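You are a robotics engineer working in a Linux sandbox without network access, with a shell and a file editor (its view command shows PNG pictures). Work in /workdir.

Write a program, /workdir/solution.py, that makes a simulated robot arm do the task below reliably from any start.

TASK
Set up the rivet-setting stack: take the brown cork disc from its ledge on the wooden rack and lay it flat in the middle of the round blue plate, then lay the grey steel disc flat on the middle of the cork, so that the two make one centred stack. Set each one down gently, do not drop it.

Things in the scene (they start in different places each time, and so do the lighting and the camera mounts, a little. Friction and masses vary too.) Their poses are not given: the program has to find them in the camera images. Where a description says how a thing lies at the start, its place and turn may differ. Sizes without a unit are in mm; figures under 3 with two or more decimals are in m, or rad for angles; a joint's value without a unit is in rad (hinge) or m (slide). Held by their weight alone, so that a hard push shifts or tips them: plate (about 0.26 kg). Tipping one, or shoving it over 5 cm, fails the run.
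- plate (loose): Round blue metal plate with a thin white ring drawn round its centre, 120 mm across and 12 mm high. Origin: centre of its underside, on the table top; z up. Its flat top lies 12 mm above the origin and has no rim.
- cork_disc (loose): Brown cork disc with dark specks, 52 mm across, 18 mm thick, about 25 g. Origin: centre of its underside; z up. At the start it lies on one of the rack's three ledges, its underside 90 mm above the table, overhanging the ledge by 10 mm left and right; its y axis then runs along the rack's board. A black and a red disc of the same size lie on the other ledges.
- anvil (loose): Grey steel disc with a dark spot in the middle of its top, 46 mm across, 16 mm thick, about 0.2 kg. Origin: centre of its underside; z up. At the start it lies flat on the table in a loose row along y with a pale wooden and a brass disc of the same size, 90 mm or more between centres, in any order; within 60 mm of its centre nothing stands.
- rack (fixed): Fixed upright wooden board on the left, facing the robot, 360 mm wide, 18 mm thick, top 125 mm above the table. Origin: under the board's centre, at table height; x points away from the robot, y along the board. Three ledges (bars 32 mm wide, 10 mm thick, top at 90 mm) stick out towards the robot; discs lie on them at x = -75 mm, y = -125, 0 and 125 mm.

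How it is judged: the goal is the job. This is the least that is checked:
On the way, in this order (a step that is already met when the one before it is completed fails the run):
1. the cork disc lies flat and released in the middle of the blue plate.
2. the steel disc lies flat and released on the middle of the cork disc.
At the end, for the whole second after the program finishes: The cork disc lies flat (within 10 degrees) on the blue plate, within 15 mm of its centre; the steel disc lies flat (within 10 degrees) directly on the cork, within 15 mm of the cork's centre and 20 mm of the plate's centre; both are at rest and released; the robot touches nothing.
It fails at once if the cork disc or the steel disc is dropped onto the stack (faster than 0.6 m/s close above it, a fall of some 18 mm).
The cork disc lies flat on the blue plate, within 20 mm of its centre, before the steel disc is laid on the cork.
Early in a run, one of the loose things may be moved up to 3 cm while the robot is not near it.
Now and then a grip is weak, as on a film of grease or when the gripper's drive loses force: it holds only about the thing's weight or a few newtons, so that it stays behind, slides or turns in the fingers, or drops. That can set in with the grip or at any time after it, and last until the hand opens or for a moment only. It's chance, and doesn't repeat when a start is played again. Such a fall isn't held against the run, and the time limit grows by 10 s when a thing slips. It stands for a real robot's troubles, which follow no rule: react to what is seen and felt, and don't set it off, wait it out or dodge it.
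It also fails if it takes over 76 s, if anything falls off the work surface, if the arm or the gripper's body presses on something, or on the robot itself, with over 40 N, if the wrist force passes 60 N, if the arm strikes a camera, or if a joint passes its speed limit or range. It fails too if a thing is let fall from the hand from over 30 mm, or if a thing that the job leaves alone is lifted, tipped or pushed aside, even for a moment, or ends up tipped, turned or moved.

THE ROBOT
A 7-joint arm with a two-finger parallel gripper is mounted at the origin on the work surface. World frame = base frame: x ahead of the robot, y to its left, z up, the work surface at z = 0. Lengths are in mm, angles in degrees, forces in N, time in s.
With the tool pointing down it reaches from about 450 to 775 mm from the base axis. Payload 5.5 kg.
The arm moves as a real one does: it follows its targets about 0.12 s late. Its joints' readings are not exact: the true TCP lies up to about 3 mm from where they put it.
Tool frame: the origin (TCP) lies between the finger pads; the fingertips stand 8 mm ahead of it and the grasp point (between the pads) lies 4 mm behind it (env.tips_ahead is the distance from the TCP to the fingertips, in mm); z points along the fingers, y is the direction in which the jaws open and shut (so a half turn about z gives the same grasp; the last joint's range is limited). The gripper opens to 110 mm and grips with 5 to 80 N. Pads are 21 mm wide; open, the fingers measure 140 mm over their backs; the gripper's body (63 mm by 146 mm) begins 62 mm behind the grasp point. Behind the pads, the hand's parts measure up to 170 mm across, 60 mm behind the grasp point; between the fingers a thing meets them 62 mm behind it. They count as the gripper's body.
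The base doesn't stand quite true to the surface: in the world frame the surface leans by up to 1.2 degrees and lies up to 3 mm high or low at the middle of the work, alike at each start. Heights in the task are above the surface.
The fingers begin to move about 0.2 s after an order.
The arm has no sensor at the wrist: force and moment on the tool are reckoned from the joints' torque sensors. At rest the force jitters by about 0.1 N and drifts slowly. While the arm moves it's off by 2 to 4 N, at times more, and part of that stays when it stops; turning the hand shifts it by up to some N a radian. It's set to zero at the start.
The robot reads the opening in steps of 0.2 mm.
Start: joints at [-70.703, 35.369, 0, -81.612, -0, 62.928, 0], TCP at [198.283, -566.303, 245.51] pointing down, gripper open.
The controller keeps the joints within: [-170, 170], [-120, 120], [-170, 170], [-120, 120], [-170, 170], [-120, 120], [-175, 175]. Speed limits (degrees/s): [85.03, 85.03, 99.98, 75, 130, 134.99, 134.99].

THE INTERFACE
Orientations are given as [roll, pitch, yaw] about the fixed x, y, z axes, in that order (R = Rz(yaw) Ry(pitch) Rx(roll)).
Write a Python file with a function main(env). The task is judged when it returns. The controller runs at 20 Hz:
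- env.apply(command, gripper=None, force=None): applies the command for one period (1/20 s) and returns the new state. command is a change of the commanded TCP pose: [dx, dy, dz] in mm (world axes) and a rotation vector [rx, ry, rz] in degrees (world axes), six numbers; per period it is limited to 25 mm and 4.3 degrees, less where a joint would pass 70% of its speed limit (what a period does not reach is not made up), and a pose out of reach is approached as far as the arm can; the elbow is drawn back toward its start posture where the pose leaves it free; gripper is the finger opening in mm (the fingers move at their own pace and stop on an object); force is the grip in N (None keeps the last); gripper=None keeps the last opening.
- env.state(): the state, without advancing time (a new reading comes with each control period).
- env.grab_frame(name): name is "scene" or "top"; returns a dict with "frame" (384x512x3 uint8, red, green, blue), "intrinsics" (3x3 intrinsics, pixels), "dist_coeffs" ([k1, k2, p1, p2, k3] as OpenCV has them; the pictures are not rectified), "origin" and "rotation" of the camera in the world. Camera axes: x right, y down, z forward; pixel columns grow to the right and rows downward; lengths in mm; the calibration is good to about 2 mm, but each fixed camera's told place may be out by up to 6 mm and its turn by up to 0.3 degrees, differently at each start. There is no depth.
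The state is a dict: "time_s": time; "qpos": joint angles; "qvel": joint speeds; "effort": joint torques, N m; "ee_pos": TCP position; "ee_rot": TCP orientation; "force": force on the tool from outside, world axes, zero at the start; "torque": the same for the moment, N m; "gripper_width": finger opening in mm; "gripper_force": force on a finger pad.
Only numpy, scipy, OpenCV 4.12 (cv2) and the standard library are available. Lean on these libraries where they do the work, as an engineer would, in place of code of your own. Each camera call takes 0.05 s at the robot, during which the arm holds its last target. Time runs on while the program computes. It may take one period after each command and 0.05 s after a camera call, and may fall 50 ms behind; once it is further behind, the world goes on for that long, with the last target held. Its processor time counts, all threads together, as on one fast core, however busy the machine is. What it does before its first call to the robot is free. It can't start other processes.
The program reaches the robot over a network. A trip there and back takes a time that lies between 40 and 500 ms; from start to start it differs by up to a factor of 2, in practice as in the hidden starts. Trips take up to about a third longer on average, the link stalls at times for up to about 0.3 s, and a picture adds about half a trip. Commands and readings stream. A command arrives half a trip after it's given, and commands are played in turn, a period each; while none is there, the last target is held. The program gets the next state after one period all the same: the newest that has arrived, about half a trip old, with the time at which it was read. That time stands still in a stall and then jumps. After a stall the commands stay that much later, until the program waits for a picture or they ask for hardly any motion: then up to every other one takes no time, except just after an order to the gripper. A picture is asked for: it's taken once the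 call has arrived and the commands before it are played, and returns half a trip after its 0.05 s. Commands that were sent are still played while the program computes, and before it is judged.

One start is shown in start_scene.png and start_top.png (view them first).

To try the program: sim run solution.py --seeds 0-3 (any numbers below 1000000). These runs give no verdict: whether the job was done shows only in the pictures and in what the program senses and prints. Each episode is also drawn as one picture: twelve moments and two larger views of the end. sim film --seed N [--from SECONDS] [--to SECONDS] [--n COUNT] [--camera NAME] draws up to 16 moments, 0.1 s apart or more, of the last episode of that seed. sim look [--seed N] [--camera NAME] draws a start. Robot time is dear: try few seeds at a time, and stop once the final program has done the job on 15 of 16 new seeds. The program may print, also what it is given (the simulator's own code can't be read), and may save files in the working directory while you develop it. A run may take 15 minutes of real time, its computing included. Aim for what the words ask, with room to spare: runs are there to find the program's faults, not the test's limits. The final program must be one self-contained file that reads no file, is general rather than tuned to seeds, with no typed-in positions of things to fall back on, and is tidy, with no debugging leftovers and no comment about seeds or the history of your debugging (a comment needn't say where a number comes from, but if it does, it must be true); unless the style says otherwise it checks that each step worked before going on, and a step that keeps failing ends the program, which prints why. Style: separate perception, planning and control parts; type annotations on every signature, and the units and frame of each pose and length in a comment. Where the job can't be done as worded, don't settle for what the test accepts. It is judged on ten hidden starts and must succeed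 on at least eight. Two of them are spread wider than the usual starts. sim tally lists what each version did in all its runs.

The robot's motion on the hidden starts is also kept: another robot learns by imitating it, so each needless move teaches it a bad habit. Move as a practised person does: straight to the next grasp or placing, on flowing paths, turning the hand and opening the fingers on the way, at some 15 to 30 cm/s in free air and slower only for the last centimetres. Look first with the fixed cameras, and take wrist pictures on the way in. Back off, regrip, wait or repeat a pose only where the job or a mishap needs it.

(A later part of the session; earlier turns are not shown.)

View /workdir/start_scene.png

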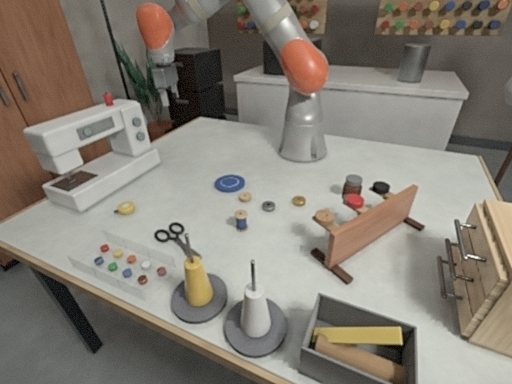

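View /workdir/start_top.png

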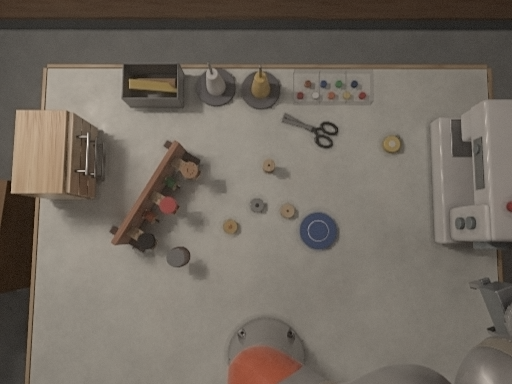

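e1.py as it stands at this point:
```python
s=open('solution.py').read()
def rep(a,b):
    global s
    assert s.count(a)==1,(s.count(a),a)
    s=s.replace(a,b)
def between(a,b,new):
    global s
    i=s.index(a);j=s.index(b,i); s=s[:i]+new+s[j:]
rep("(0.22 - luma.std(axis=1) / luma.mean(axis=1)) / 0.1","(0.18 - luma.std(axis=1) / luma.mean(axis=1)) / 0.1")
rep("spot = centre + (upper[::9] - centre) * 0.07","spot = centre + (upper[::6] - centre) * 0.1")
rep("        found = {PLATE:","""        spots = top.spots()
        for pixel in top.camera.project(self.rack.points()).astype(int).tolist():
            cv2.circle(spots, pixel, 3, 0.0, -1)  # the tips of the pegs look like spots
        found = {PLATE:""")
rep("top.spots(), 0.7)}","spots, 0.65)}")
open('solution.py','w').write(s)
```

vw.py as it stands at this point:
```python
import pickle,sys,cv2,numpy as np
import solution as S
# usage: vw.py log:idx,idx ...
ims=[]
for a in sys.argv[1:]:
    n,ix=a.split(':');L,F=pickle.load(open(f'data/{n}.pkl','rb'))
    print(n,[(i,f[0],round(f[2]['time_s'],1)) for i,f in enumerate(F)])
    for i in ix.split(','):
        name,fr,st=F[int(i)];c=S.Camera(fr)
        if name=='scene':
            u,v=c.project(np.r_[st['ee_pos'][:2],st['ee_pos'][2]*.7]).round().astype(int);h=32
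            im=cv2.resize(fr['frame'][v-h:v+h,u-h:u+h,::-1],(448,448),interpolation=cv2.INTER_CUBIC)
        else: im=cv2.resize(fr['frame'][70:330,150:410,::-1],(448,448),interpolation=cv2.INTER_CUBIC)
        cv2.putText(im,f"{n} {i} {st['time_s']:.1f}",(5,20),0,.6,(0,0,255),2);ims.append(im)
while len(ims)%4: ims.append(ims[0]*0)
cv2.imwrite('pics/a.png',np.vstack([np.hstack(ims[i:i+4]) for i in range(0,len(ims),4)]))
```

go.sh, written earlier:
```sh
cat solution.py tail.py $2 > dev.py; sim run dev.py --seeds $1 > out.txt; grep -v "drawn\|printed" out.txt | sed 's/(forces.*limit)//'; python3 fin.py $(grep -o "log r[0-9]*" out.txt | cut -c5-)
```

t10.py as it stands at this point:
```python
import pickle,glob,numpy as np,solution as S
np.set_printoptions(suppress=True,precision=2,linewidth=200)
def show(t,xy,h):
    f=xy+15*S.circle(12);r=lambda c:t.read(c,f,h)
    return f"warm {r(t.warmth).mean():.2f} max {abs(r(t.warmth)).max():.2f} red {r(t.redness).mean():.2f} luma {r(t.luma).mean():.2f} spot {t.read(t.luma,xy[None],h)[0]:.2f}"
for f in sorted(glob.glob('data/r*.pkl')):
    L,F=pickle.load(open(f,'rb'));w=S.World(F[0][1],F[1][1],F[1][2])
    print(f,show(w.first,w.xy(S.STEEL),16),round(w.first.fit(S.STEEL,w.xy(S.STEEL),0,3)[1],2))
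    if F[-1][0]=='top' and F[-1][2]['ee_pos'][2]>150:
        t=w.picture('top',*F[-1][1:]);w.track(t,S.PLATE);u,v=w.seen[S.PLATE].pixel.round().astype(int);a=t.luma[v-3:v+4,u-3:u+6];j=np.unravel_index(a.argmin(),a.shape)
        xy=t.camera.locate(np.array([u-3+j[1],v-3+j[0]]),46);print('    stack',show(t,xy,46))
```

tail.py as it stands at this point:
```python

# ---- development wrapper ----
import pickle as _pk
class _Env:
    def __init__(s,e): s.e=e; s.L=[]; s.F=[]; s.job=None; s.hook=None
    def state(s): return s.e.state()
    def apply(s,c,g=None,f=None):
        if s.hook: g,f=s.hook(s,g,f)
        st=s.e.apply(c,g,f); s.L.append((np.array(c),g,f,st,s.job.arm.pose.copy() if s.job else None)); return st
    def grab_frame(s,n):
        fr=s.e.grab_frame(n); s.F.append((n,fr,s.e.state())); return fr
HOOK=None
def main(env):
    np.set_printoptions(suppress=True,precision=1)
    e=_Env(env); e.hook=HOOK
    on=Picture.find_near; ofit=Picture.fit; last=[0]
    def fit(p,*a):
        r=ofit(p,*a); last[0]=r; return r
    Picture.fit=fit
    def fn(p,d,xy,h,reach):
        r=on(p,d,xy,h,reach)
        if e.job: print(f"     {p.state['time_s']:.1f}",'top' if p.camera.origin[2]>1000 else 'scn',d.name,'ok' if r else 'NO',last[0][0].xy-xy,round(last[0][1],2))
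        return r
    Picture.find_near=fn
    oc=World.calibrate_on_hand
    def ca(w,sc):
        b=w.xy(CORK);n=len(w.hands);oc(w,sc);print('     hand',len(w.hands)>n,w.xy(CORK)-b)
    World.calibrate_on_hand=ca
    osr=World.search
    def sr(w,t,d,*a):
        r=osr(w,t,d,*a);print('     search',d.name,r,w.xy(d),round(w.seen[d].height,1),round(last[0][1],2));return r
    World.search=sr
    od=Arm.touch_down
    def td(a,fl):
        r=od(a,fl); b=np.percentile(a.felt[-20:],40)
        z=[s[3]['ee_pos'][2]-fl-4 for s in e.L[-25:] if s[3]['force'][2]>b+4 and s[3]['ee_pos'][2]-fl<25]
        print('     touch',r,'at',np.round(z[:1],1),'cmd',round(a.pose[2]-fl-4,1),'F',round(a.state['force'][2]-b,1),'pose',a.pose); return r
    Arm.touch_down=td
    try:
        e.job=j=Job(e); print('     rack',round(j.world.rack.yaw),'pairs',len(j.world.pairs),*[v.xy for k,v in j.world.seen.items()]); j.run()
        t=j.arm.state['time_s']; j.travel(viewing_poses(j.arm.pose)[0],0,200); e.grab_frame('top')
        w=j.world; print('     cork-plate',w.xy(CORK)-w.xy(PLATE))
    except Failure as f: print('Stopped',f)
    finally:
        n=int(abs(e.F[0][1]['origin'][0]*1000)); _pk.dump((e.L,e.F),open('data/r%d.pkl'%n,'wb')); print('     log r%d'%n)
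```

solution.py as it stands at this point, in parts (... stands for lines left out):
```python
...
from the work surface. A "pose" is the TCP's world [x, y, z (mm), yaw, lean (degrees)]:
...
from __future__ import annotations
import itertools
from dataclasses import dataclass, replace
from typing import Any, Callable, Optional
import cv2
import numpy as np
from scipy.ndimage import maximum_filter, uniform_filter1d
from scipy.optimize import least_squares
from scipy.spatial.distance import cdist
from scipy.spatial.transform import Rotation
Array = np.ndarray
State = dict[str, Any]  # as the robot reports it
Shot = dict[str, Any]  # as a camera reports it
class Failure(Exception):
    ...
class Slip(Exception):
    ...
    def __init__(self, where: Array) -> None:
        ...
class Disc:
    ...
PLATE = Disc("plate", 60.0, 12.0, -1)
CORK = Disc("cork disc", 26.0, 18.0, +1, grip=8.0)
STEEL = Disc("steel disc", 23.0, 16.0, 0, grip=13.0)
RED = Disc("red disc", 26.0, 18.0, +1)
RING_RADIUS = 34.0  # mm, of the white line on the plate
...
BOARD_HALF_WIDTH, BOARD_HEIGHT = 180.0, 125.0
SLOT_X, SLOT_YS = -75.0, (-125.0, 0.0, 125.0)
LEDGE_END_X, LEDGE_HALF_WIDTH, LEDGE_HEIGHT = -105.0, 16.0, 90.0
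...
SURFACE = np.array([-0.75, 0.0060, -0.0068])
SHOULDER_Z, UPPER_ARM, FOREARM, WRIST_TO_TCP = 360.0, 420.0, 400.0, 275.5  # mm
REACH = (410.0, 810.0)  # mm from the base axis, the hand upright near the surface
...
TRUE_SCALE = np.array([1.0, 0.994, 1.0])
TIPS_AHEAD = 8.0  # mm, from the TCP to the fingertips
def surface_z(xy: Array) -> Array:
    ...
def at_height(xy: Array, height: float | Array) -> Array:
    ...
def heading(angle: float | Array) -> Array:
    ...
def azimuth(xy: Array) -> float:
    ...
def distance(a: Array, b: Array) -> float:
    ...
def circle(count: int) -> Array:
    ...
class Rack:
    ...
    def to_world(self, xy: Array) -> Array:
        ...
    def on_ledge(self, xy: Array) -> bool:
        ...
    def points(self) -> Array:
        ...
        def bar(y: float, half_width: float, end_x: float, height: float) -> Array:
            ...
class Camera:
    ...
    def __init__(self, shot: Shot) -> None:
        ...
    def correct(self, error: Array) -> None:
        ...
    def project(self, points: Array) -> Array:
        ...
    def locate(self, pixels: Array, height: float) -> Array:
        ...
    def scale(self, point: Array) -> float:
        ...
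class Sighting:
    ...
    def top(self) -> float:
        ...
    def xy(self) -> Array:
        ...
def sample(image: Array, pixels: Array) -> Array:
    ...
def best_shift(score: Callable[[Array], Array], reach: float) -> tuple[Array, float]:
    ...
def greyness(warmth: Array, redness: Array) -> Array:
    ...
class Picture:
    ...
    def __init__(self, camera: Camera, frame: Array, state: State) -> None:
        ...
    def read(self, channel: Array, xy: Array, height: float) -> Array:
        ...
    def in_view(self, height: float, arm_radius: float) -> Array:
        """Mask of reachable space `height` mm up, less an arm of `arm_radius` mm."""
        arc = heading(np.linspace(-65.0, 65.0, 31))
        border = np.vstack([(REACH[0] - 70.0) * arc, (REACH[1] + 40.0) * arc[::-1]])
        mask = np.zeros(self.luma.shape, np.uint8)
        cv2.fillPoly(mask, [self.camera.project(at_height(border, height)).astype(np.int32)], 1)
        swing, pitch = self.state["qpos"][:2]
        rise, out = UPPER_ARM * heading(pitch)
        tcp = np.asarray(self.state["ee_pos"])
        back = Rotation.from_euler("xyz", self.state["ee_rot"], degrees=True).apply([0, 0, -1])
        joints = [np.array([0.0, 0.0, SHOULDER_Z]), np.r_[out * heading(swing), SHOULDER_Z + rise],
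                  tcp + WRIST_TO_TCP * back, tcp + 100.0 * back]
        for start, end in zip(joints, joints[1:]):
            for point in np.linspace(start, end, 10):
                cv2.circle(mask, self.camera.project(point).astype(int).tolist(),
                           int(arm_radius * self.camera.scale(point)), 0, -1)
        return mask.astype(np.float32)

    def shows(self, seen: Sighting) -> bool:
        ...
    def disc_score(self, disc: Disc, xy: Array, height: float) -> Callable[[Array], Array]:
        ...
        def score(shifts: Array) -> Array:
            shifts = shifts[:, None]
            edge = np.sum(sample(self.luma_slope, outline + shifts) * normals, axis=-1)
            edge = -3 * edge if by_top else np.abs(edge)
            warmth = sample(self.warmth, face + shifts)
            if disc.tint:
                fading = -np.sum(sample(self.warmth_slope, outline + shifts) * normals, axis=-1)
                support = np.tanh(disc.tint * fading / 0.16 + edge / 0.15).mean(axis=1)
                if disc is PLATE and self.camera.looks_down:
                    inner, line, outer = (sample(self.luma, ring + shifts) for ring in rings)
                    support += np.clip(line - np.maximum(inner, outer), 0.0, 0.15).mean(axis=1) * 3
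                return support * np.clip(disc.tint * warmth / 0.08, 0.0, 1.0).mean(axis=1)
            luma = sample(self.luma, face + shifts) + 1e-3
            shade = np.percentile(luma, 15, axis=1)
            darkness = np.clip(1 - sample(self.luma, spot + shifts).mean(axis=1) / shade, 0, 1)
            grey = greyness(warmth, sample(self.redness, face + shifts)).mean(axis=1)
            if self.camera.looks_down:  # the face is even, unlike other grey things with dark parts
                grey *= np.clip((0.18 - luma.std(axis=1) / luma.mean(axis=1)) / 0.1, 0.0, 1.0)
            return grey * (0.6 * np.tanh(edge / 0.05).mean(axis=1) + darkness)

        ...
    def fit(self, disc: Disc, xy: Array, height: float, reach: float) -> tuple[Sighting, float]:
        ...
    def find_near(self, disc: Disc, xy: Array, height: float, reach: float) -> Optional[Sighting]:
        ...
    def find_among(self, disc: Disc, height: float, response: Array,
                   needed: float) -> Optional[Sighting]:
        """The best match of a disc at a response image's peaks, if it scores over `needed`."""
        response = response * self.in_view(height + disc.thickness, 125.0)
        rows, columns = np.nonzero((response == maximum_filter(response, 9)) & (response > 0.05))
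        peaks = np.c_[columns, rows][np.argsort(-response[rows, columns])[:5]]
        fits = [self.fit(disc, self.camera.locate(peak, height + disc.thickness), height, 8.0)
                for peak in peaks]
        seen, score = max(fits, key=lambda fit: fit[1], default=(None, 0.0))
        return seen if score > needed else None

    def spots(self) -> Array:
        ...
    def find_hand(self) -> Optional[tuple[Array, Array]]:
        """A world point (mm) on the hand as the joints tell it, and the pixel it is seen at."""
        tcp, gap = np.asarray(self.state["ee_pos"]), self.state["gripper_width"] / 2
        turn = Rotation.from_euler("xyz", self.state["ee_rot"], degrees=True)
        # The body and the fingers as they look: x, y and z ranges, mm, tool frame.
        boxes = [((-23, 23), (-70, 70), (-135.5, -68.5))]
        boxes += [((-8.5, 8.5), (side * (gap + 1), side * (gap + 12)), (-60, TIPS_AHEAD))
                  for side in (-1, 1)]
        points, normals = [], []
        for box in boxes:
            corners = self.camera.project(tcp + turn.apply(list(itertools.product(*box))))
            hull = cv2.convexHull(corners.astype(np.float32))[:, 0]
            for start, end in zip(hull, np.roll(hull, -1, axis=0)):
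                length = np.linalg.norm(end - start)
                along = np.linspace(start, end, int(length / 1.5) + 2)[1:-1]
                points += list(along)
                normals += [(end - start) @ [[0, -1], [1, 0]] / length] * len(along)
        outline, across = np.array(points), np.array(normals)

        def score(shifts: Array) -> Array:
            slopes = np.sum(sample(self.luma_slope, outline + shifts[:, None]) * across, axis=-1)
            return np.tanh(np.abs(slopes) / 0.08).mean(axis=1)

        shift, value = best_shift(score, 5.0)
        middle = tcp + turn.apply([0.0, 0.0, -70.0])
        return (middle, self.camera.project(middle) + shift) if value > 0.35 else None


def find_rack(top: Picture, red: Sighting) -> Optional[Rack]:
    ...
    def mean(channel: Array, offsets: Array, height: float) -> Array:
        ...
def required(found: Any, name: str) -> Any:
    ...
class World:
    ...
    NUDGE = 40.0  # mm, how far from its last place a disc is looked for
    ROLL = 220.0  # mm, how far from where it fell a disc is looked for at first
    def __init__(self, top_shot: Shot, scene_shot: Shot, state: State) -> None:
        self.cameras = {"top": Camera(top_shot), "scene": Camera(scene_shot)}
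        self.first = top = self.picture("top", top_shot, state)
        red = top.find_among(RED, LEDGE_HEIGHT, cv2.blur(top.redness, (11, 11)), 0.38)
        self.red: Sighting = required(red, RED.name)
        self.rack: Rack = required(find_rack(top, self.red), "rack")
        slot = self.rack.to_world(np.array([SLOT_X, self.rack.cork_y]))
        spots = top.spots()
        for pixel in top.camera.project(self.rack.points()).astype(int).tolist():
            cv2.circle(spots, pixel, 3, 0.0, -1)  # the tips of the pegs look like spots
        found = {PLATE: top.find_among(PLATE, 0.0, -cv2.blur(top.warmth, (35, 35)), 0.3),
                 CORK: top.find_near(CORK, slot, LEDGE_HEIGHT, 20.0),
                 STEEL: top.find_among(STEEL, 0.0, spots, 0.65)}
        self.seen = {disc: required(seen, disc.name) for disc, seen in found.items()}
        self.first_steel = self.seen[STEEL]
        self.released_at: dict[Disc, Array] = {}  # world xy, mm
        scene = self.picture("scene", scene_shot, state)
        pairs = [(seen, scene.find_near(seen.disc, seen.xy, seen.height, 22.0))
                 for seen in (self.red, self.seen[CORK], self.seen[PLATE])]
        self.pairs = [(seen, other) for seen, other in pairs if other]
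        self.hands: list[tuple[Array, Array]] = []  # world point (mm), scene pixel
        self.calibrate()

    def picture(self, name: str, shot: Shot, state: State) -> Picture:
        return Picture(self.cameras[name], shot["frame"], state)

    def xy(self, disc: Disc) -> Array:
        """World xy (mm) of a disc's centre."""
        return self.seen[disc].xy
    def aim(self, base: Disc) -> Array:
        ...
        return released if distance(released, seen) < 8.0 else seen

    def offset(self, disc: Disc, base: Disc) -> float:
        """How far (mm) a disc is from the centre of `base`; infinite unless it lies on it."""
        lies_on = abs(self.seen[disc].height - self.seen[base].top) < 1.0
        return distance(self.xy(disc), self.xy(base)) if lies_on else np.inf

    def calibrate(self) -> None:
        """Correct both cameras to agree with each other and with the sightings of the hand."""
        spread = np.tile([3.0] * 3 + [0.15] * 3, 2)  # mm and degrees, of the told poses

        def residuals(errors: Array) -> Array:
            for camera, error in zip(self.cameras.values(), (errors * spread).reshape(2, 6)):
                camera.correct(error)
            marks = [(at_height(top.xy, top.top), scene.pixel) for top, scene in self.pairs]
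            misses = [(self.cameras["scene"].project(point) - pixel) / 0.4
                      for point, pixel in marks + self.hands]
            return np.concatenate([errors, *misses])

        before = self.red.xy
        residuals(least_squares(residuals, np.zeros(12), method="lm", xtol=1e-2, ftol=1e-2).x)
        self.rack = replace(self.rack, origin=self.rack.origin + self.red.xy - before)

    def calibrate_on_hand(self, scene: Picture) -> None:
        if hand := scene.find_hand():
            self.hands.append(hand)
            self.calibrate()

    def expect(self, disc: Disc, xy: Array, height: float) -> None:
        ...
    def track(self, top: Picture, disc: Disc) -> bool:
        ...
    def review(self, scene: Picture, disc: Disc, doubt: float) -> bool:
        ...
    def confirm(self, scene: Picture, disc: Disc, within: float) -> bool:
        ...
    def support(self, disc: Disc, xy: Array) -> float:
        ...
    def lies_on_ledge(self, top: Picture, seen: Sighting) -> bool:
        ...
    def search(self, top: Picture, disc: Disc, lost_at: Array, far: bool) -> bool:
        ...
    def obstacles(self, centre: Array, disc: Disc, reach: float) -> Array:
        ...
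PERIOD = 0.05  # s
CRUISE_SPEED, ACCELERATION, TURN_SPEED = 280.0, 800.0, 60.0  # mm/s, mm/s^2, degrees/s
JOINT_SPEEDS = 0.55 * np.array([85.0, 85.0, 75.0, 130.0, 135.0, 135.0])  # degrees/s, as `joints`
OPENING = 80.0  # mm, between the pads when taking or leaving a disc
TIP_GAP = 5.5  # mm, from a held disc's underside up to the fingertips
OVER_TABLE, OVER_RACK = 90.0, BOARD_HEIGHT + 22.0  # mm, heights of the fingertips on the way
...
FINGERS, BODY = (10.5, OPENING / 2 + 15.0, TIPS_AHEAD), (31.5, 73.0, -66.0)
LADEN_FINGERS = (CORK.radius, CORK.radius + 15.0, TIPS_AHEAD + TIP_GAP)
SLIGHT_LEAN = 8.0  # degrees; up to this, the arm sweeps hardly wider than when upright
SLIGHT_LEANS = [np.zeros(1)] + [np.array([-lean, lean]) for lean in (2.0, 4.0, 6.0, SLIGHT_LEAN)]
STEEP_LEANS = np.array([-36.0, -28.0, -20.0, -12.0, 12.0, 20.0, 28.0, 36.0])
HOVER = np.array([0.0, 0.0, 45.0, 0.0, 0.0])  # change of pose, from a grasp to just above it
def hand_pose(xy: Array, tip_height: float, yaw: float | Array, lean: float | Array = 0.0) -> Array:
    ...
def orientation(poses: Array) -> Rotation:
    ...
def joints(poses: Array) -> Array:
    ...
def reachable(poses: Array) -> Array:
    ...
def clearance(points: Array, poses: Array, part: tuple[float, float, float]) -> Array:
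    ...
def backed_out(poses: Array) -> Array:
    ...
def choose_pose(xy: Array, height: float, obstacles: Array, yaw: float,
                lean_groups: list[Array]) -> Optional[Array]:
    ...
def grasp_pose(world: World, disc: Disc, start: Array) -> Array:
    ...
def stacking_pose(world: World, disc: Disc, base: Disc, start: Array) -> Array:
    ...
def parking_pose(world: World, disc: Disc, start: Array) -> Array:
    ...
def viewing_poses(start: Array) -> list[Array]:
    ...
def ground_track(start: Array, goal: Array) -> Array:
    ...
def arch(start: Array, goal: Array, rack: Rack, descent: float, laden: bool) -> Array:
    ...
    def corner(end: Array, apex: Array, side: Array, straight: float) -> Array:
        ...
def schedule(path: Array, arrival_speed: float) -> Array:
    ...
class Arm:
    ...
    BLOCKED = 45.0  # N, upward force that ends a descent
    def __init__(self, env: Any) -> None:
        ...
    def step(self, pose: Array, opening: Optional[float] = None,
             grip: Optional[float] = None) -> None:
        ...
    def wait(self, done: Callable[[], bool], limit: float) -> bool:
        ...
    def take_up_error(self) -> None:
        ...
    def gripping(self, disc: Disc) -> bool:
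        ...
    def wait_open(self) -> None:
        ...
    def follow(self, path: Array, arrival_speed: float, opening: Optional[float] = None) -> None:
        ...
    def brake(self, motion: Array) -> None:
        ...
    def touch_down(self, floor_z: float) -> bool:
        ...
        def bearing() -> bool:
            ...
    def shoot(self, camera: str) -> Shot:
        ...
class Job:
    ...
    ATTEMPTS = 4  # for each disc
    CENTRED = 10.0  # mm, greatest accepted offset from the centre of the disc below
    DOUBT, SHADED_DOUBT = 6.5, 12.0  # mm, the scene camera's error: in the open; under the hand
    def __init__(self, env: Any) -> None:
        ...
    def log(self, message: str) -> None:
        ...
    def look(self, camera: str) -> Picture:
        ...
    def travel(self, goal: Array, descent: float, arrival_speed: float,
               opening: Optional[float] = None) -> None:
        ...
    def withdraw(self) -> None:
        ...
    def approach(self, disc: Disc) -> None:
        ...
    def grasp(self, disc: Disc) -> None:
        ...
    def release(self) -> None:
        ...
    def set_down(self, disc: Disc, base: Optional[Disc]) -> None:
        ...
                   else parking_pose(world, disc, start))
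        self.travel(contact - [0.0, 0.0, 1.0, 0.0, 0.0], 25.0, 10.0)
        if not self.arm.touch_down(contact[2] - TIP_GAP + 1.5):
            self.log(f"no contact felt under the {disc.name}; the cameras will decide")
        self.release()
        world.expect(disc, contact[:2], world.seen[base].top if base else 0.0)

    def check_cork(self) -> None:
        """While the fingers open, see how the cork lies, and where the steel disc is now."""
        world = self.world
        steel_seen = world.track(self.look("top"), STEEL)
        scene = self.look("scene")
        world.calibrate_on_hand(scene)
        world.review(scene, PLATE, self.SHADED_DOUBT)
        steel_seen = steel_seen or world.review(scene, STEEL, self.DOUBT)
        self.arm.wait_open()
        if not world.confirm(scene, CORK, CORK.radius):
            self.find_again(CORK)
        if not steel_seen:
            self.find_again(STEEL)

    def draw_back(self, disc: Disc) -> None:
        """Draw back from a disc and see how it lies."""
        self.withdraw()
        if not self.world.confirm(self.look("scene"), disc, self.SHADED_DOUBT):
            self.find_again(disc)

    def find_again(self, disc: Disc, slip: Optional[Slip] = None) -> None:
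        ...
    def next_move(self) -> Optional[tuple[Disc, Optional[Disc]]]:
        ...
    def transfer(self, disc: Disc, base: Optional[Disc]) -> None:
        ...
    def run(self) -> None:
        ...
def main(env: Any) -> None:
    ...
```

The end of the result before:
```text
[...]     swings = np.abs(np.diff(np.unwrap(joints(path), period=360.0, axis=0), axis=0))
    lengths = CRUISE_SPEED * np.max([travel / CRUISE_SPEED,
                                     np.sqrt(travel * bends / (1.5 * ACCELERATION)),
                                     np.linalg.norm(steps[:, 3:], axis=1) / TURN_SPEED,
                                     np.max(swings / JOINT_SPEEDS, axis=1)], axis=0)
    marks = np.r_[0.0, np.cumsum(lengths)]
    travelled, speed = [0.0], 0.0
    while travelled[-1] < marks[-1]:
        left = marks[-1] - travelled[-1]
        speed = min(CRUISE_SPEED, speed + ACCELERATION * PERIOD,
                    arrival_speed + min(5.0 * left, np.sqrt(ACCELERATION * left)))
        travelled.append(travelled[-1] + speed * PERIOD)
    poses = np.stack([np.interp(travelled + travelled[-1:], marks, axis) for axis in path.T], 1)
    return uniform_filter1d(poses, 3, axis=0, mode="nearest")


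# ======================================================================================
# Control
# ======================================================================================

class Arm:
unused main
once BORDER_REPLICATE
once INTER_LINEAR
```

```bash
cd /workdir; cat ed.py - > e1.py <<'E'
rep("        joints = [np.array([0.0, 0.0, SHOULDER_Z]), np.r_","        chain = [np.array([0.0, 0.0, SHOULDER_Z]), np.r_")
rep("                  tcp + WRIST_TO_TCP * back","                 tcp + WRIST_TO_TCP * back")
rep("zip(joints, joints[1:])","zip(chain, chain[1:])")
rep("(response > 0.05)","(response > 0.03)")
rep("np.clip(disc.tint * warmth / 0.08, 0.0, 1.0)","np.clip(disc.tint * warmth / 0.07, 0.0, 1.0)")
open('solution.py','w').write(s)
E
python3 e1.py; python3 - <<'E'
import pickle,glob,numpy as np,solution as S
for fn in sorted(glob.glob('data/r*.pkl')):
    L,F=pickle.load(open(fn,'rb'));w=S.World(F[0][1],F[1][1],F[1][2]);t=w.first
    m=lambda s,c:t.read(c,s.xy+.7*s.disc.radius*S.circle(12),s.top).mean()
    print(fn[5:12],'plate %.2f red %.2f cork %.2f'%(m(w.seen[S.PLATE],t.warmth),m(w.red,t.redness),m(w.seen[S.CORK],t.warmth)),len(w.pairs),end=' | ')
E
echo; sim run solution.py --seeds 100-107 | sed 's/(forces.*limit)//' | grep -v printed
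```

```text
r378484 plate -0.30 red 0.51 cork 0.23 3 | r381637 plate -0.27 red 0.49 cork 0.31 3 | r382682 plate -0.35 red 0.52 cork 0.27 3 | r388564 plate -0.41 red 0.37 cork 0.30 3 | r389038 plate -0.17 red 0.34 cork 0.23 3 | r391619 plate -0.31 red 0.44 cork 0.29 3 | r391988 plate -0.31 red 0.43 cork 0.30 3 | r392539 plate -0.34 red 0.46 cork 0.25 3 | r393049 plate -0.22 red 0.41 cork 0.29 3 | r399210 plate -0.31 red 0.49 cork 0.25 3 | r401246 plate -0.26 red 0.42 cork 0.31 3 | r402281 plate -0.24 red 0.44 cork 0.23 3 | r406076 plate -0.32 red 0.47 cork 0.25 3 | r412799 plate -0.27 red 0.44 cork 0.27 3 | r413603 plate -0.30 red 0.49 cork 0.28 3 | r413991 plate -0.21 red 0.51 cork 0.25 3 | r415212 plate -0.29 red 0.34 cork 0.21 3 | r415903 plate -0.23 red 0.42 cork 0.26 3 | r418410 plate -0.32 red 0.41 cork 0.27 3 | r418777 plate -0.15 red 0.43 cork 0.25 3 | r419680 plate -0.20 red 0.40 cork 0.27 3 | 
seed 100: ran (17.47 s, 0.06 s of it while the program computed)
  peaks : {'wrist_N': 22.42, 'joint_speed': 0.55}
      9.6 s  laid the cork disc on the plate
     14.9 s  laid the steel disc on the cork disc
     16.1 s  the stack stands
seed 101: ran (18.08 s, 0.05 s of it while the program computed)
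  peaks : {'wrist_N': 23.06, 'joint_speed': 0.54}
      9.9 s  laid the cork disc on the plate
     15.4 s  laid the steel disc on the cork disc
     16.7 s  the stack stands
seed 102: ran (17.72 s, 0.07 s of it while the program computed)
  peaks : {'wrist_N': 25.67, 'joint_speed': 0.4}
      9.6 s  laid the cork disc on the plate
     15.1 s  laid the steel disc on the cork disc
     16.4 s  the stack stands
seed 103: ran (17.04 s, 0.08 s of it while the program computed)
  peaks : {'wrist_N': 27.79, 'joint_speed': 0.38}
      9.1 s  laid the cork disc on the plate
     14.5 s  laid the steel disc on the cork disc
     15.7 s  the stack stands
seed 104: ran (18.32 s, 0.13 s of it while the program computed)
  peaks : {'wrist_N': 28.68, 'joint_speed': 0.52}
      9.3 s  laid the cork disc on the plate
     15.6 s  laid the steel disc on the cork disc
     17.0 s  the stack stands
seed 105: ran (39.33 s, 0.07 s of it while the program computed)
  peaks : {'wrist_N': 26.15, 'joint_speed': 0.54}
      9.1 s  laid the cork disc on the plate
     11.5 s  laid the cork disc on the plate
     16.0 s  laid the steel disc on the cork disc
     24.5 s  laid the steel disc aside
     32.6 s  laid the cork disc on the plate
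     36.8 s  laid the steel disc on the cork disc
     38.0 s  the stack stands
seed 106: ran (16.14 s, 0.06 s of it while the program computed)
  peaks : {'wrist_N': 27.31, 'joint_speed': 0.46}
      8.9 s  laid the cork disc on the plate
     13.4 s  laid the steel disc on the cork disc
     14.8 s  the stack stands
seed 107: ran (17.15 s, 0.08 s of it while the program computed)
  peaks : {'wrist_N': 21.55, 'joint_speed': 0.54}
      8.6 s  laid the cork disc on the plate
     14.5 s  laid the steel disc on the cork disc
     15.8 s  the stack stands
seed 100 drawn, picture: /workdir/pics/film_49_100.png
seed 101 drawn, picture: /workdir/pics/film_49_101.png
seed 102 drawn, picture: /workdir/pics/film_49_102.png
seed 103 drawn, picture: /workdir/pics/film_49_103.png
seed 104 drawn, picture: /workdir/pics/film_49_104.png
seed 105 drawn, picture: /workdir/pics/film_49_105.png
seed 106 drawn, picture: /workdir/pics/film_49_106.png
seed 107 drawn, picture: /workdir/pics/film_49_107.png
8 run
```

```bash
cd /workdir; sh go.sh 105; python3 vw.py $(grep -o "log r[0-9]*" out.txt | cut -c5-):0,2,3,4,5,6,7,8
```

View /workdir/pics/a.png

```text
seed 105: ran (23.14 s, 0.07 s of it while the program computed)
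  peaks : {'wrist_N': 24.37, 'joint_speed': 0.54}
         rack 58 pairs 3 [ 584.5 -316.4] [649.9 241.9] [ 560.2 -168.1]
         hand True [ 1.  -2.7]
         4.6 scn cork disc ok [0.1 1.6] 0.49
         5.5 top plate ok [ 0. -0.] 1.23
         5.5 top steel disc ok [ -3.7 -16.8] 1.08
      6.3 s  the cork disc slipped from the fingers
         6.6 top plate ok [ 0. -0.] 1.22
         search cork disc False [650.9 239.2] 90.0 1.22
         6.8 scn cork disc ok [1.4 0.4] 0.61
         7.8 top plate ok [ 0. -0.] 1.23
         7.8 top steel disc ok [ 0.7 -0. ] 1.09
         touch True at [-0.6] cmd -1.0 F 11.3 pose [ 585.7 -319.2   29.4  237.6    0. ]
     11.4 s  laid the cork disc on the plate
         11.9 top steel disc ok [-0.7  1.3] 1.08
         hand True [-6.  -6.1]
         12.1 scn plate ok [ -7.2 -11.4] 0.47
         12.1 scn cork disc ok [-2.5 -6.7] 0.67
         12.8 top steel disc ok [ 0.7 -0.7] 1.08
         13.0 scn plate ok [-1.3 -0.2] 0.48
         touch True at [-0.1] cmd -1.0 F 11.1 pose [ 572.5 -336.7   29.5  237.6    0. ]
     14.2 s  laid the cork disc on the plate
         14.4 top steel disc ok [-0.6  0. ] 1.07
         hand True [1.2 2.5]
         14.5 scn plate ok [1.1 3.6] 0.45
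         14.5 scn cork disc ok [2.1 4.5] 0.56
         touch True at [-0.] cmd -1.0 F 14.6 pose [ 572.5 -336.7   47.5  237.6    0. ]
     18.4 s  laid the steel disc on the cork disc
         19.5 scn steel disc ok [-8.1 -4.1] 0.69
     19.5 s  the stack stands
         cork-plate [-1.8 -2.8]
         log r387681
1 run
r387681 ring-plate [0. 0.] steel-ring [ -9.4 -13.2] 16.2 1.12
r387681 [(0, 'top', 0.1), (1, 'scene', 0.4), (2, 'scene', 4.6), (3, 'top', 5.5), (4, 'top', 6.6), (5, 'scene', 6.8), (6, 'top', 7.8), (7, 'top', 11.9), (8, 'scene', 12.1), (9, 'top', 12.8), (10, 'scene', 13.0), (11, 'top', 14.4), (12, 'scene', 14.5), (13, 'top', 16.3), (14, 'scene', 19.5), (15, 'top', 21.8)]
```

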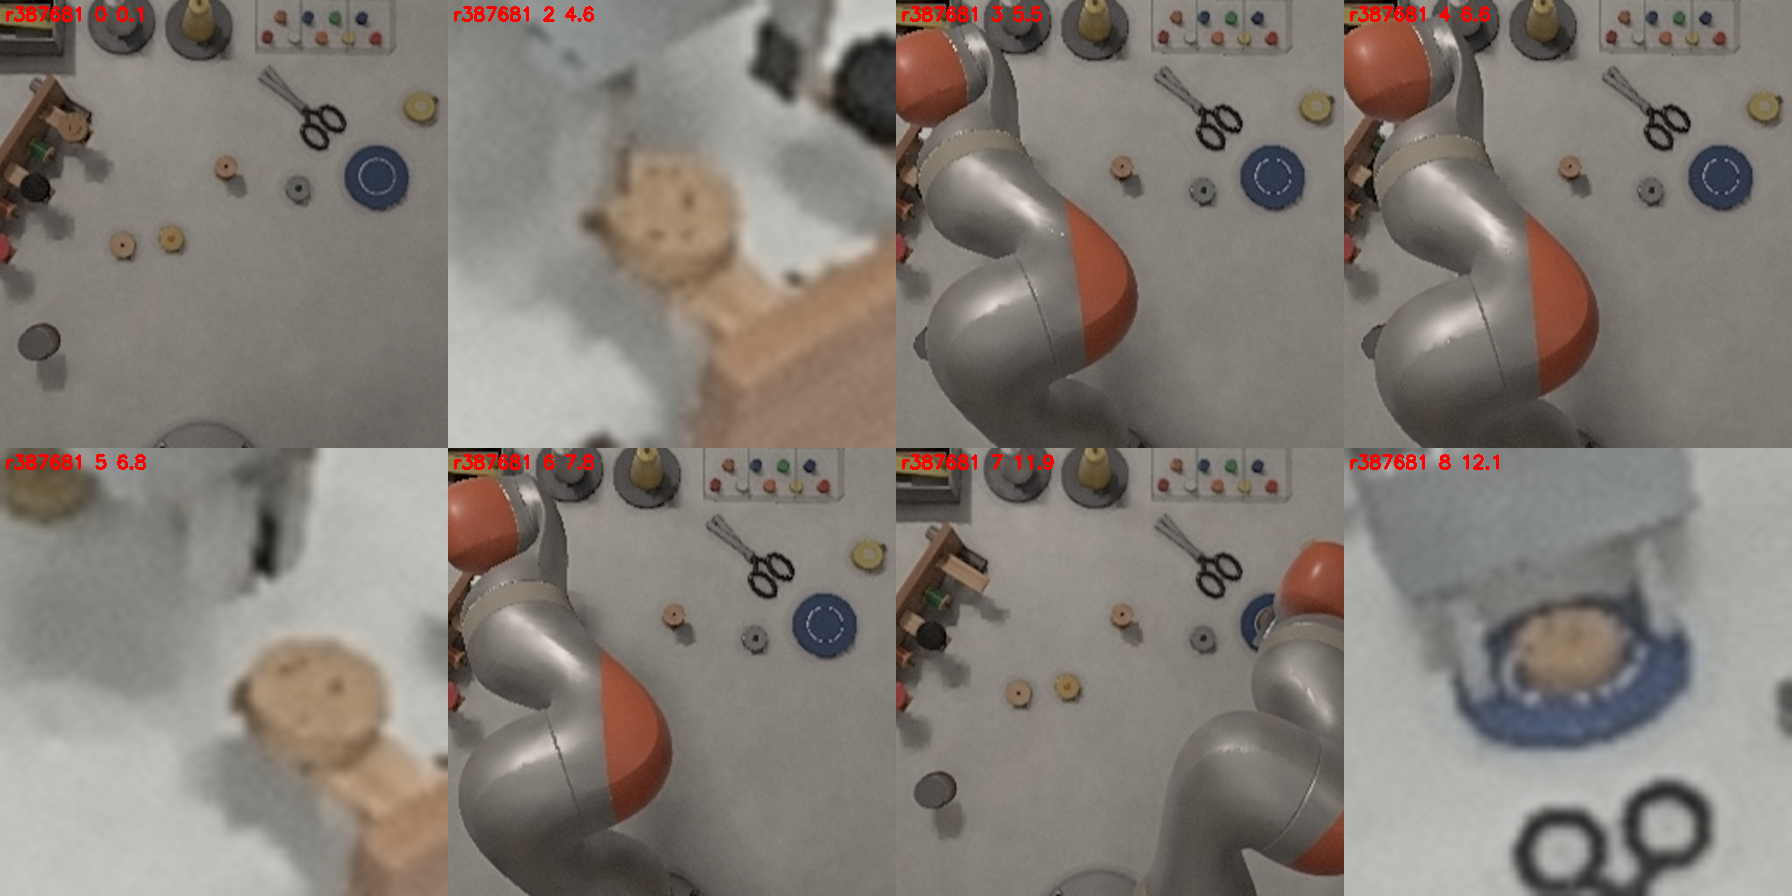

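```bash
cd /workdir; cat > t14.py <<'E'
import pickle,glob,numpy as np,solution as S
from scipy.ndimage import maximum_filter
np.set_printoptions(suppress=True,precision=1,linewidth=200)
ob=S.best_shift
for fn in sorted(glob.glob('data/r*.pkl')):
    L,F=pickle.load(open(fn,'rb'));S.best_shift=ob;w=S.World(F[0][1],F[1][1],F[1][2]);o=[]
    def bs(sc,r):
        b,v=ob(sc,r);t=np.arange(-5,5.1,.5);g=np.stack(np.meshgrid(t,t),-1).reshape(-1,2);s=sc(g);far=np.linalg.norm(g-b,axis=1)>2.5
        o.append(f"{b} {v:.2f} rival {s[far].max():.2f} |");return b,v
    S.best_shift=bs
    sc=[f for f in F[2:] if f[0]=='scene']
    for f in [sc[0]]+[f for f in sc if f[2]['ee_pos'][2]<33 and f[2]['gripper_width']>60][:1]: w.calibrate_on_hand(w.picture('scene',*f[1:]))
    print(fn[5:12],*o)
E
python3 t14.py
```

```text
r378484 [0.4 2.8] 0.46 rival 0.45 | [1.2 2.4] 0.51 rival 0.49 |
r381637 [ 1.8 -0.2] 0.75 rival 0.65 | [ 0.6 -0. ] 0.62 rival 0.55 |
r382682 [ 0.6 -0.6] 0.58 rival 0.53 | [-0.6  1. ] 0.69 rival 0.59 |
r387681 [ 1.4 -0. ] 0.47 rival 0.38 | [1.4 5.8] 0.58 rival 0.51 |
r388564 [-0.4 -0.2] 0.71 rival 0.65 | [0.2 0.2] 0.78 rival 0.70 |
r389038 [1.  0.2] 0.71 rival 0.54 | [0.8 0.6] 0.75 rival 0.61 |
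r391619 [0.4 0.2] 0.79 rival 0.65 | [-0.4 -0.4] 0.62 rival 0.54 |
r391988 [0.6 0.6] 0.79 rival 0.69 | [0.8 0.6] 0.69 rival 0.58 |
r392539 [ 0.4 -0.8] 0.65 rival 0.53 | [ 0.6 -0.4] 0.69 rival 0.64 |
r393049 [0.2 1.2] 0.72 rival 0.62 | [0.2 0.2] 0.64 rival 0.57 |
r399210 [ 0.6 -1. ] 0.68 rival 0.62 | [-0.2 -0. ] 0.62 rival 0.55 |
r401246 [1.6 0.2] 0.66 rival 0.51 | [0.2 0.6] 0.63 rival 0.52 |
r402281 [1.2 2. ] 0.57 rival 0.53 | [ 0.4 -1. ] 0.75 rival 0.64 |
r406076 [-0.4  0.4] 0.60 rival 0.56 | [0.8 0.2] 0.64 rival 0.59 |
r412799 [ 2.  -0.8] 0.61 rival 0.47 | [-0.   0.8] 0.59 rival 0.47 |
r413603 [-0.4 -0.2] 0.66 rival 0.58 | [0.4 0.8] 0.75 rival 0.66 |
r413991 [-1.6 -0.8] 0.53 rival 0.46 | [0.2 0.6] 0.79 rival 0.66 |
r415212 [1.6 1.2] 0.69 rival 0.56 | [-0.  -0.4] 0.73 rival 0.63 |
r415903 [1.6 0.4] 0.79 rival 0.66 | [-0.  -0.2] 0.74 rival 0.64 |
r418410 [1. 1.] 0.66 rival 0.57 | [ 0.2 -0. ] 0.51 rival 0.43 |
r418777 [-0.4 -0.8] 0.67 rival 0.56 | [-0.2  1.2] 0.77 rival 0.64 |
r419680 [1.2 0.2] 0.73 rival 0.63 | [-0.   0.2] 0.68 rival 0.56 |
```

```bash
cd /workdir; cat > t15.py <<'E'
import pickle,glob,numpy as np,types,sys
np.set_printoptions(suppress=True,precision=1,linewidth=220)
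src=open('solution.py').read()
D=[pickle.load(open(fn,'rb'))[1] for fn in sorted(glob.glob('data/r*.pkl'))]
for name,expr in (('abs.08','np.tanh(np.abs(slopes)/.08)'),('abs.16','np.tanh(np.abs(slopes)/.16)'),('sgn.08','np.tanh(slopes/.08)'),('sgn.04','np.tanh(slopes/.04)'),('mix','np.tanh(np.maximum(slopes,-.4*slopes)/.08)'),('pos','np.tanh(np.maximum(slopes,0)/.08)')):
  for vis in (0,1):
    s=src.replace("np.tanh(np.abs(slopes) / 0.08).mean(axis=1)",expr+".mean(axis=1)")
    if vis:
        s=s.replace("        outline, across = np.array(points), np.array(normals)\n","""        outline, across = np.array(points), np.array(normals)
        body=cv2.convexHull(self.camera.project(tcp + turn.apply(list(itertools.product(*boxes[0])))).astype(np.float32))
        k=np.array([cv2.pointPolygonTest(body,tuple(map(float,p)),True)<0.3 for p in outline])&(across[:,1]>-.7);outline,across=outline[k],across[k]
""")
    S=types.ModuleType('S');sys.modules['S']=S;exec(s,S.__dict__);ob=S.best_shift;M=[];B=[];V=[]
    for F in D:
        S.best_shift=ob;w=S.World(F[0][1],F[1][1],F[1][2]);bb=[]
        def bs(sc,r):
            b,v=ob(sc,r);t=np.arange(-5,5.1,.5);g=np.stack(np.meshgrid(t,t),-1).reshape(-1,2);x=sc(g);far=np.linalg.norm(g-b,axis=1)>2.5
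            M.append(v-x[far].max());V.append(v);bb.append(b);return b,v
        S.best_shift=bs;sc=[f for f in F[2:] if f[0]=='scene']
        for f in [sc[0]]+[f for f in sc if f[2]['ee_pos'][2]<33 and f[2]['gripper_width']>60][:1]: w.picture('scene',*f[1:]).find_hand()
        B.append(bb)
    B=np.array(B);d=B[:,1]-B[:,0]
    print(name,vis,'margin min %.2f med %.2f vmin %.2f'%(min(M),np.median(M),min(V)),'first mean',B[:,0].mean(0),'sd',B[:,0].std(0),'max',abs(B[:,0]).max(0),'diff mean',d.mean(0),'sd',d.std(0),'max',abs(d).max(0))
E
OMP_NUM_THREADS=1 python3 t15.py
```

```text
abs.08 0 margin min 0.01 med 0.10 vmin 0.46 first mean [0.7 0.2] sd [0.9 0.9] max [2.  2.8] diff mean [0.1 0.5] sd [0.6 1.4] max [1.  5.8]
abs.08 1 margin min 0.03 med 0.14 vmin 0.47 first mean [0.6 0.3] sd [0.9 0.6] max [2.  1.2] diff mean [-0.  -0.3] sd [0.6 0.6] max [1.2 2. ]
abs.16 0 margin min 0.00 med 0.08 vmin 0.27 first mean [ 0.8 -0.1] sd [0.8 0.7] max [2.  1.6] diff mean [-0.1  0.8] sd [0.7 1.8] max [1.6 6. ]
abs.16 1 margin min 0.02 med 0.12 vmin 0.28 first mean [0.7 0.2] sd [0.8 0.6] max [2.  1.6] diff mean [-0.2 -0.3] sd [0.5 0.6] max [1.4 2.4]
sgn.08 0 margin min 0.03 med 0.10 vmin 0.28 first mean [0.8 0.4] sd [0.9 1.1] max [2.4 2.2] diff mean [-0.6  0.7] sd [1.1 1.2] max [3.2 3.8]
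sgn.08 1 margin min 0.02 med 0.11 vmin 0.27 first mean [0.7 0.8] sd [1.  0.7] max [2.2 2. ] diff mean [-0.5  0.6] sd [1.1 1.2] max [3.  4.6]
sgn.04 0 margin min 0.03 med 0.10 vmin 0.33 first mean [0.8 0.4] sd [1.  1.3] max [2.6 2.8] diff mean [-0.6  0.9] sd [1.3 1.3] max [3.4 3.8]
sgn.04 1 margin min 0.03 med 0.10 vmin 0.35 first mean [0.6 1. ] sd [1.1 0.9] max [2.4 2.6] diff mean [-0.5  0.7] sd [1.2 1.2] max [3.2 4.8]
mix 0 margin min 0.01 med 0.11 vmin 0.40 first mean [0.8 0.1] sd [0.8 0.8] max [2. 2.] diff mean [-0.2  0.6] sd [0.6 1.4] max [2.  6.2]
mix 1 margin min 0.00 med 0.13 vmin 0.34 first mean [0.7 0.4] sd [0.8 0.6] max [2.  1.2] diff mean [-0.1 -0. ] sd [0.5 0.6] max [1.2 1.4]
pos 0 margin min 0.01 med 0.11 vmin 0.34 first mean [0.8 0.1] sd [0.8 0.8] max [2.2 2. ] diff mean [-0.5  0.7] sd [1. 1.] max [3.4 3.6]
pos 1 margin min 0.04 med 0.13 vmin 0.30 first mean [0.7 0.6] sd [0.8 0.7] max [2.  1.6] diff mean [-0.5  0.5] sd [1. 1.] max [3.2 3.6]
```

```bash
cd /workdir; cat ed.py - > e1.py <<'E'
between("        points, normals = [], []","        middle = tcp + turn",'''        hulls = [cv2.convexHull(self.camera.project(
            tcp + turn.apply(list(itertools.product(*box)))).astype(np.float32)) for box in boxes]
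        edges = []  # pixel and outward normal; none behind the body, or against the wrist on top
        for hull in hulls:
            for start, end in zip(hull[:, 0], np.roll(hull[:, 0], -1, axis=0)):
                length = np.linalg.norm(end - start)
                normal = (end - start) @ [[0, -1], [1, 0]] / length
                for pixel in np.linspace(start, end, int(length / 1.5) + 2)[1:-1].tolist():
                    if normal[1] > -0.7 and cv2.pointPolygonTest(hulls[0], pixel, True) < 0.3:
                        edges.append((pixel, normal))
        outline, across = np.array(edges).swapaxes(0, 1)

        def score(shifts: Array) -> Array:
            """The hand is mostly darker than what is behind it, and near where it is told."""
            slopes = np.sum(sample(self.luma_slope, outline + shifts[:, None]) * across, axis=-1)
            support = np.tanh(np.maximum(slopes, -0.4 * slopes) / 0.08).mean(axis=1)
            return support - 0.006 * np.sum(shifts ** 2, axis=1)

        shift, value = best_shift(score, 4.0)
''')
rep("if value > 0.35 else None","if value > 0.3 else None")
between("    def check_cork(","    def draw_back(",'''    def check_cork(self) -> None:
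        """While the fingers open, see how the cork lies, and where the steel disc is now."""
        world = self.world
        steel_seen = world.track(self.look("top"), STEEL)
        scene = self.look("scene")
        world.review(scene, PLATE, self.SHADED_DOUBT)
        steel_seen = steel_seen or world.review(scene, STEEL, self.DOUBT)
        self.arm.wait_open()
        # Only the top camera is exact enough to correct the cork by.
        if world.offset(CORK, PLATE) > self.CENTRED or not world.confirm(scene, CORK, CORK.radius):
            self.find_again(CORK)
        if not steel_seen:
            self.find_again(STEEL)

''')
between("        pairs = [(seen, scene","    def picture(",'''        pairs = [(seen, scene.find_near(seen.disc, seen.xy, seen.height, 22.0))
                 for seen in (self.red, self.seen[CORK], self.seen[PLATE])]
        self.pairs = [(seen, other) for seen, other in pairs if other]
        self.calibrate([])

''')
rep('''    def calibrate(self) -> None:
        """Correct both cameras to agree with each other and with the sightings of the hand."""''','''    def calibrate(self, known: list[tuple[Array, Array]]) -> None:
        """Correct both cameras to agree with each other and with known points.

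        `known`: pairs of a world point (mm) and its pixel in the scene camera.
        """''')
rep("marks + self.hands]","marks + known]")
rep("""            self.hands.append(hand)
            self.calibrate()
""","""            self.calibrate([hand])
""")
open('solution.py','w').write(s)
t=open('tail.py').read()
t=t.replace("n=len(w.hands);oc(w,sc);print('     hand',len(w.hands)>n,","oc(w,sc);print('     hand',")
open('tail.py','w').write(t)
E
python3 e1.py; sed -i 's/for f in \[sc\[0\]\]+.*: w.cal/for f in sc[:1]: w.cal/' t14.py; python3 t14.py | tr '\n' ' '; echo; sh go.sh 105,7,8,21 | grep -v touch
```

```text
r378484 [1.2 0.8] 0.44 rival 0.35 | r381637 [1.4 0.2] 0.85 rival 0.63 | r382682 [ 0.4 -0.2] 0.61 rival 0.49 | r387681 [1.4 0.2] 0.43 rival 0.28 | r388564 [-0.4  0.2] 0.78 rival 0.58 | r389038 [1.  0.2] 0.79 rival 0.53 | r391619 [0.2 0.8] 0.90 rival 0.71 | r391988 [0.6 0.6] 0.86 rival 0.70 | r392539 [ 0.4 -0.2] 0.72 rival 0.51 | r393049 [0.2 1.2] 0.81 rival 0.58 | r399210 [ 0.4 -0. ] 0.75 rival 0.60 | r401246 [1.4 0.4] 0.77 rival 0.55 | r402281 [1.2 1.2] 0.67 rival 0.48 | r406076 [-0.2  0.2] 0.62 rival 0.45 | r412799 [ 1.8 -0.6] 0.68 rival 0.51 | r413603 [-0.4  0.8] 0.85 rival 0.59 | r413991 [-0.8 -0.4] 0.50 rival 0.40 | r415212 [1.6 1. ] 0.70 rival 0.51 | r415903 [1.4 0.4] 0.86 rival 0.64 | r418410 [1. 1.] 0.80 rival 0.59 | r418777 [-0.6 -0.2] 0.81 rival 0.59 | r419680 [0.8 0.8] 0.83 rival 0.66 | 
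seed 105: ran (18.33 s, 0.07 s of it while the program computed)
  peaks : {'wrist_N': 24.25, 'joint_speed': 0.54}
         rack 58 pairs 3 [ 584.5 -316.4] [649.9 241.9] [ 560.2 -168.1]
         hand [ 0.5 -2.9]
         4.6 scn cork disc ok [0.1 1.6] 0.49
         5.5 top plate ok [ 0. -0.] 1.23
         5.5 top steel disc ok [ -3.7 -16.8] 1.08
      8.9 s  laid the cork disc on the plate
         9.1 top steel disc ok [-0.   0.6] 1.1
         9.3 scn plate ok [-1.7 -2.3] 0.46
         9.3 scn cork disc ok [1.6 2.2] 0.64
     13.4 s  laid the steel disc on the cork disc
         14.9 scn steel disc ok [ 0.9 -2. ] 0.78
     14.9 s  the stack stands
         cork-plate [ 0. -0.]
         log r387681
seed 7: ran (18.13 s, 0.07 s of it while the program computed)
  peaks : {'wrist_N': 24.81, 'joint_speed': 0.52}
         rack 39 pairs 3 [ 405.6 -119.6] [637.9 112.9] [496.  -16.9]
         hand [-0.8 -2.9]
         4.6 scn cork disc ok [2.1 1.3] 0.6
         6.0 scn plate ok [-2.2 -1.9] 0.53
      8.6 s  laid the cork disc on the plate
         8.9 top steel disc ok [23.2  7.8] 1.06
         9.2 scn plate ok [-6.2 -3.1] 0.55
         9.2 scn cork disc ok [5.7 4.5] 0.57
     13.4 s  laid the steel disc on the cork disc
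         14.8 scn steel disc ok [-2.8 -0.6] 0.67
     14.8 s  the stack stands
         cork-plate [ 0. -0.]
         log r378484
seed 8: ran (23.94 s, 0.07 s of it while the program computed)
  peaks : {'wrist_N': 27.09, 'joint_speed': 0.55}
         rack 42 pairs 3 [ 379.3 -195.4] [694.  138.1] [482.6 -76.9]
         hand [-3.6 -0.2]
         4.7 scn cork disc ok [0.7 0.3] 0.76
         5.7 top plate ok [17.4  4.2] 0.89
         5.7 top steel disc NO [44.5 -0.5] 0.26
      8.9 s  laid the cork disc on the plate
         9.1 top steel disc ok [-0.1  3.9] 1.07
         9.3 scn plate ok [-4.7 -0.8] 0.52
         9.3 scn cork disc ok [-1.4 -0.8] 0.65
     11.9 s  the steel disc slipped from the fingers
         search steel disc False [478.8 -73.2] 0.0 0.11
         12.4 scn steel disc NO [10.1 19. ] 0.23
         14.7 top plate ok [-0.   1.3] 1.13
         14.7 top steel disc ok [-28.   26.4] 1.2
         search steel disc True [450.8 -46.9] 0.0 1.2
     19.4 s  laid the steel disc on the cork disc
         20.8 scn steel disc ok [-6.6 -1. ] 0.57
     20.8 s  the stack stands
         cork-plate [ 0.  -1.3]
         log r413603
seed 21: ran (17.07 s, 0.07 s of it while the program computed)
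  peaks : {'wrist_N': 8.99, 'joint_speed': 0.48}
         rack 26 pairs 3 [ 611.5 -251. ] [408.3 312.2] [378.6 215.2]
         hand [-0.  -2.4]
         5.0 scn cork disc ok [ 0.2 -0.6] 0.51
         6.0 top plate ok [ 0. -0.] 1.27
         6.0 top steel disc NO [ 33.3 -23.4] 0.45
      9.8 s  laid the cork disc on the plate
         10.3 top steel disc NO [ 41.7 -20.3] 0.45
         10.6 scn plate ok [-0.9 -0.7] 0.59
         10.6 scn steel disc NO [-54.9 -28.7] 0.66
         10.6 scn cork disc ok [3.6 2.6] 0.81
         11.5 top steel disc NO [ 16.6 -28.4] 0.44
         search steel disc False [378.6 212.7] 0.0 0.2
         13.8 top plate ok [-0.7  0. ] 1.09
         search steel disc False [378.6 212.7] 0.0 1.09
         15.7 top plate ok [ 0. -0.] 1.09
         15.7 top steel disc NO [ 18.5 -29.1] 0.47
         search steel disc False [378.6 212.7] 0.0 0.2
    Stopped the steel disc is not seen lying flat anywhere within reach
         log r413509
4 run
r387681 ring-plate [0. 0.] steel-ring [ 1.9 -2.6] 3.2 1.12
r378484 ring-plate [0.6 0. ] steel-ring [-1.9  0.6] 2.0 1.19
r413603 ring-plate [ 0.  -0.7] steel-ring [-0.6 -0. ] 0.6 1.32
r413509 ring-plate [-0.7  0. ] steel-ring [ 8.1 16.6] 18.4 0.15
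```

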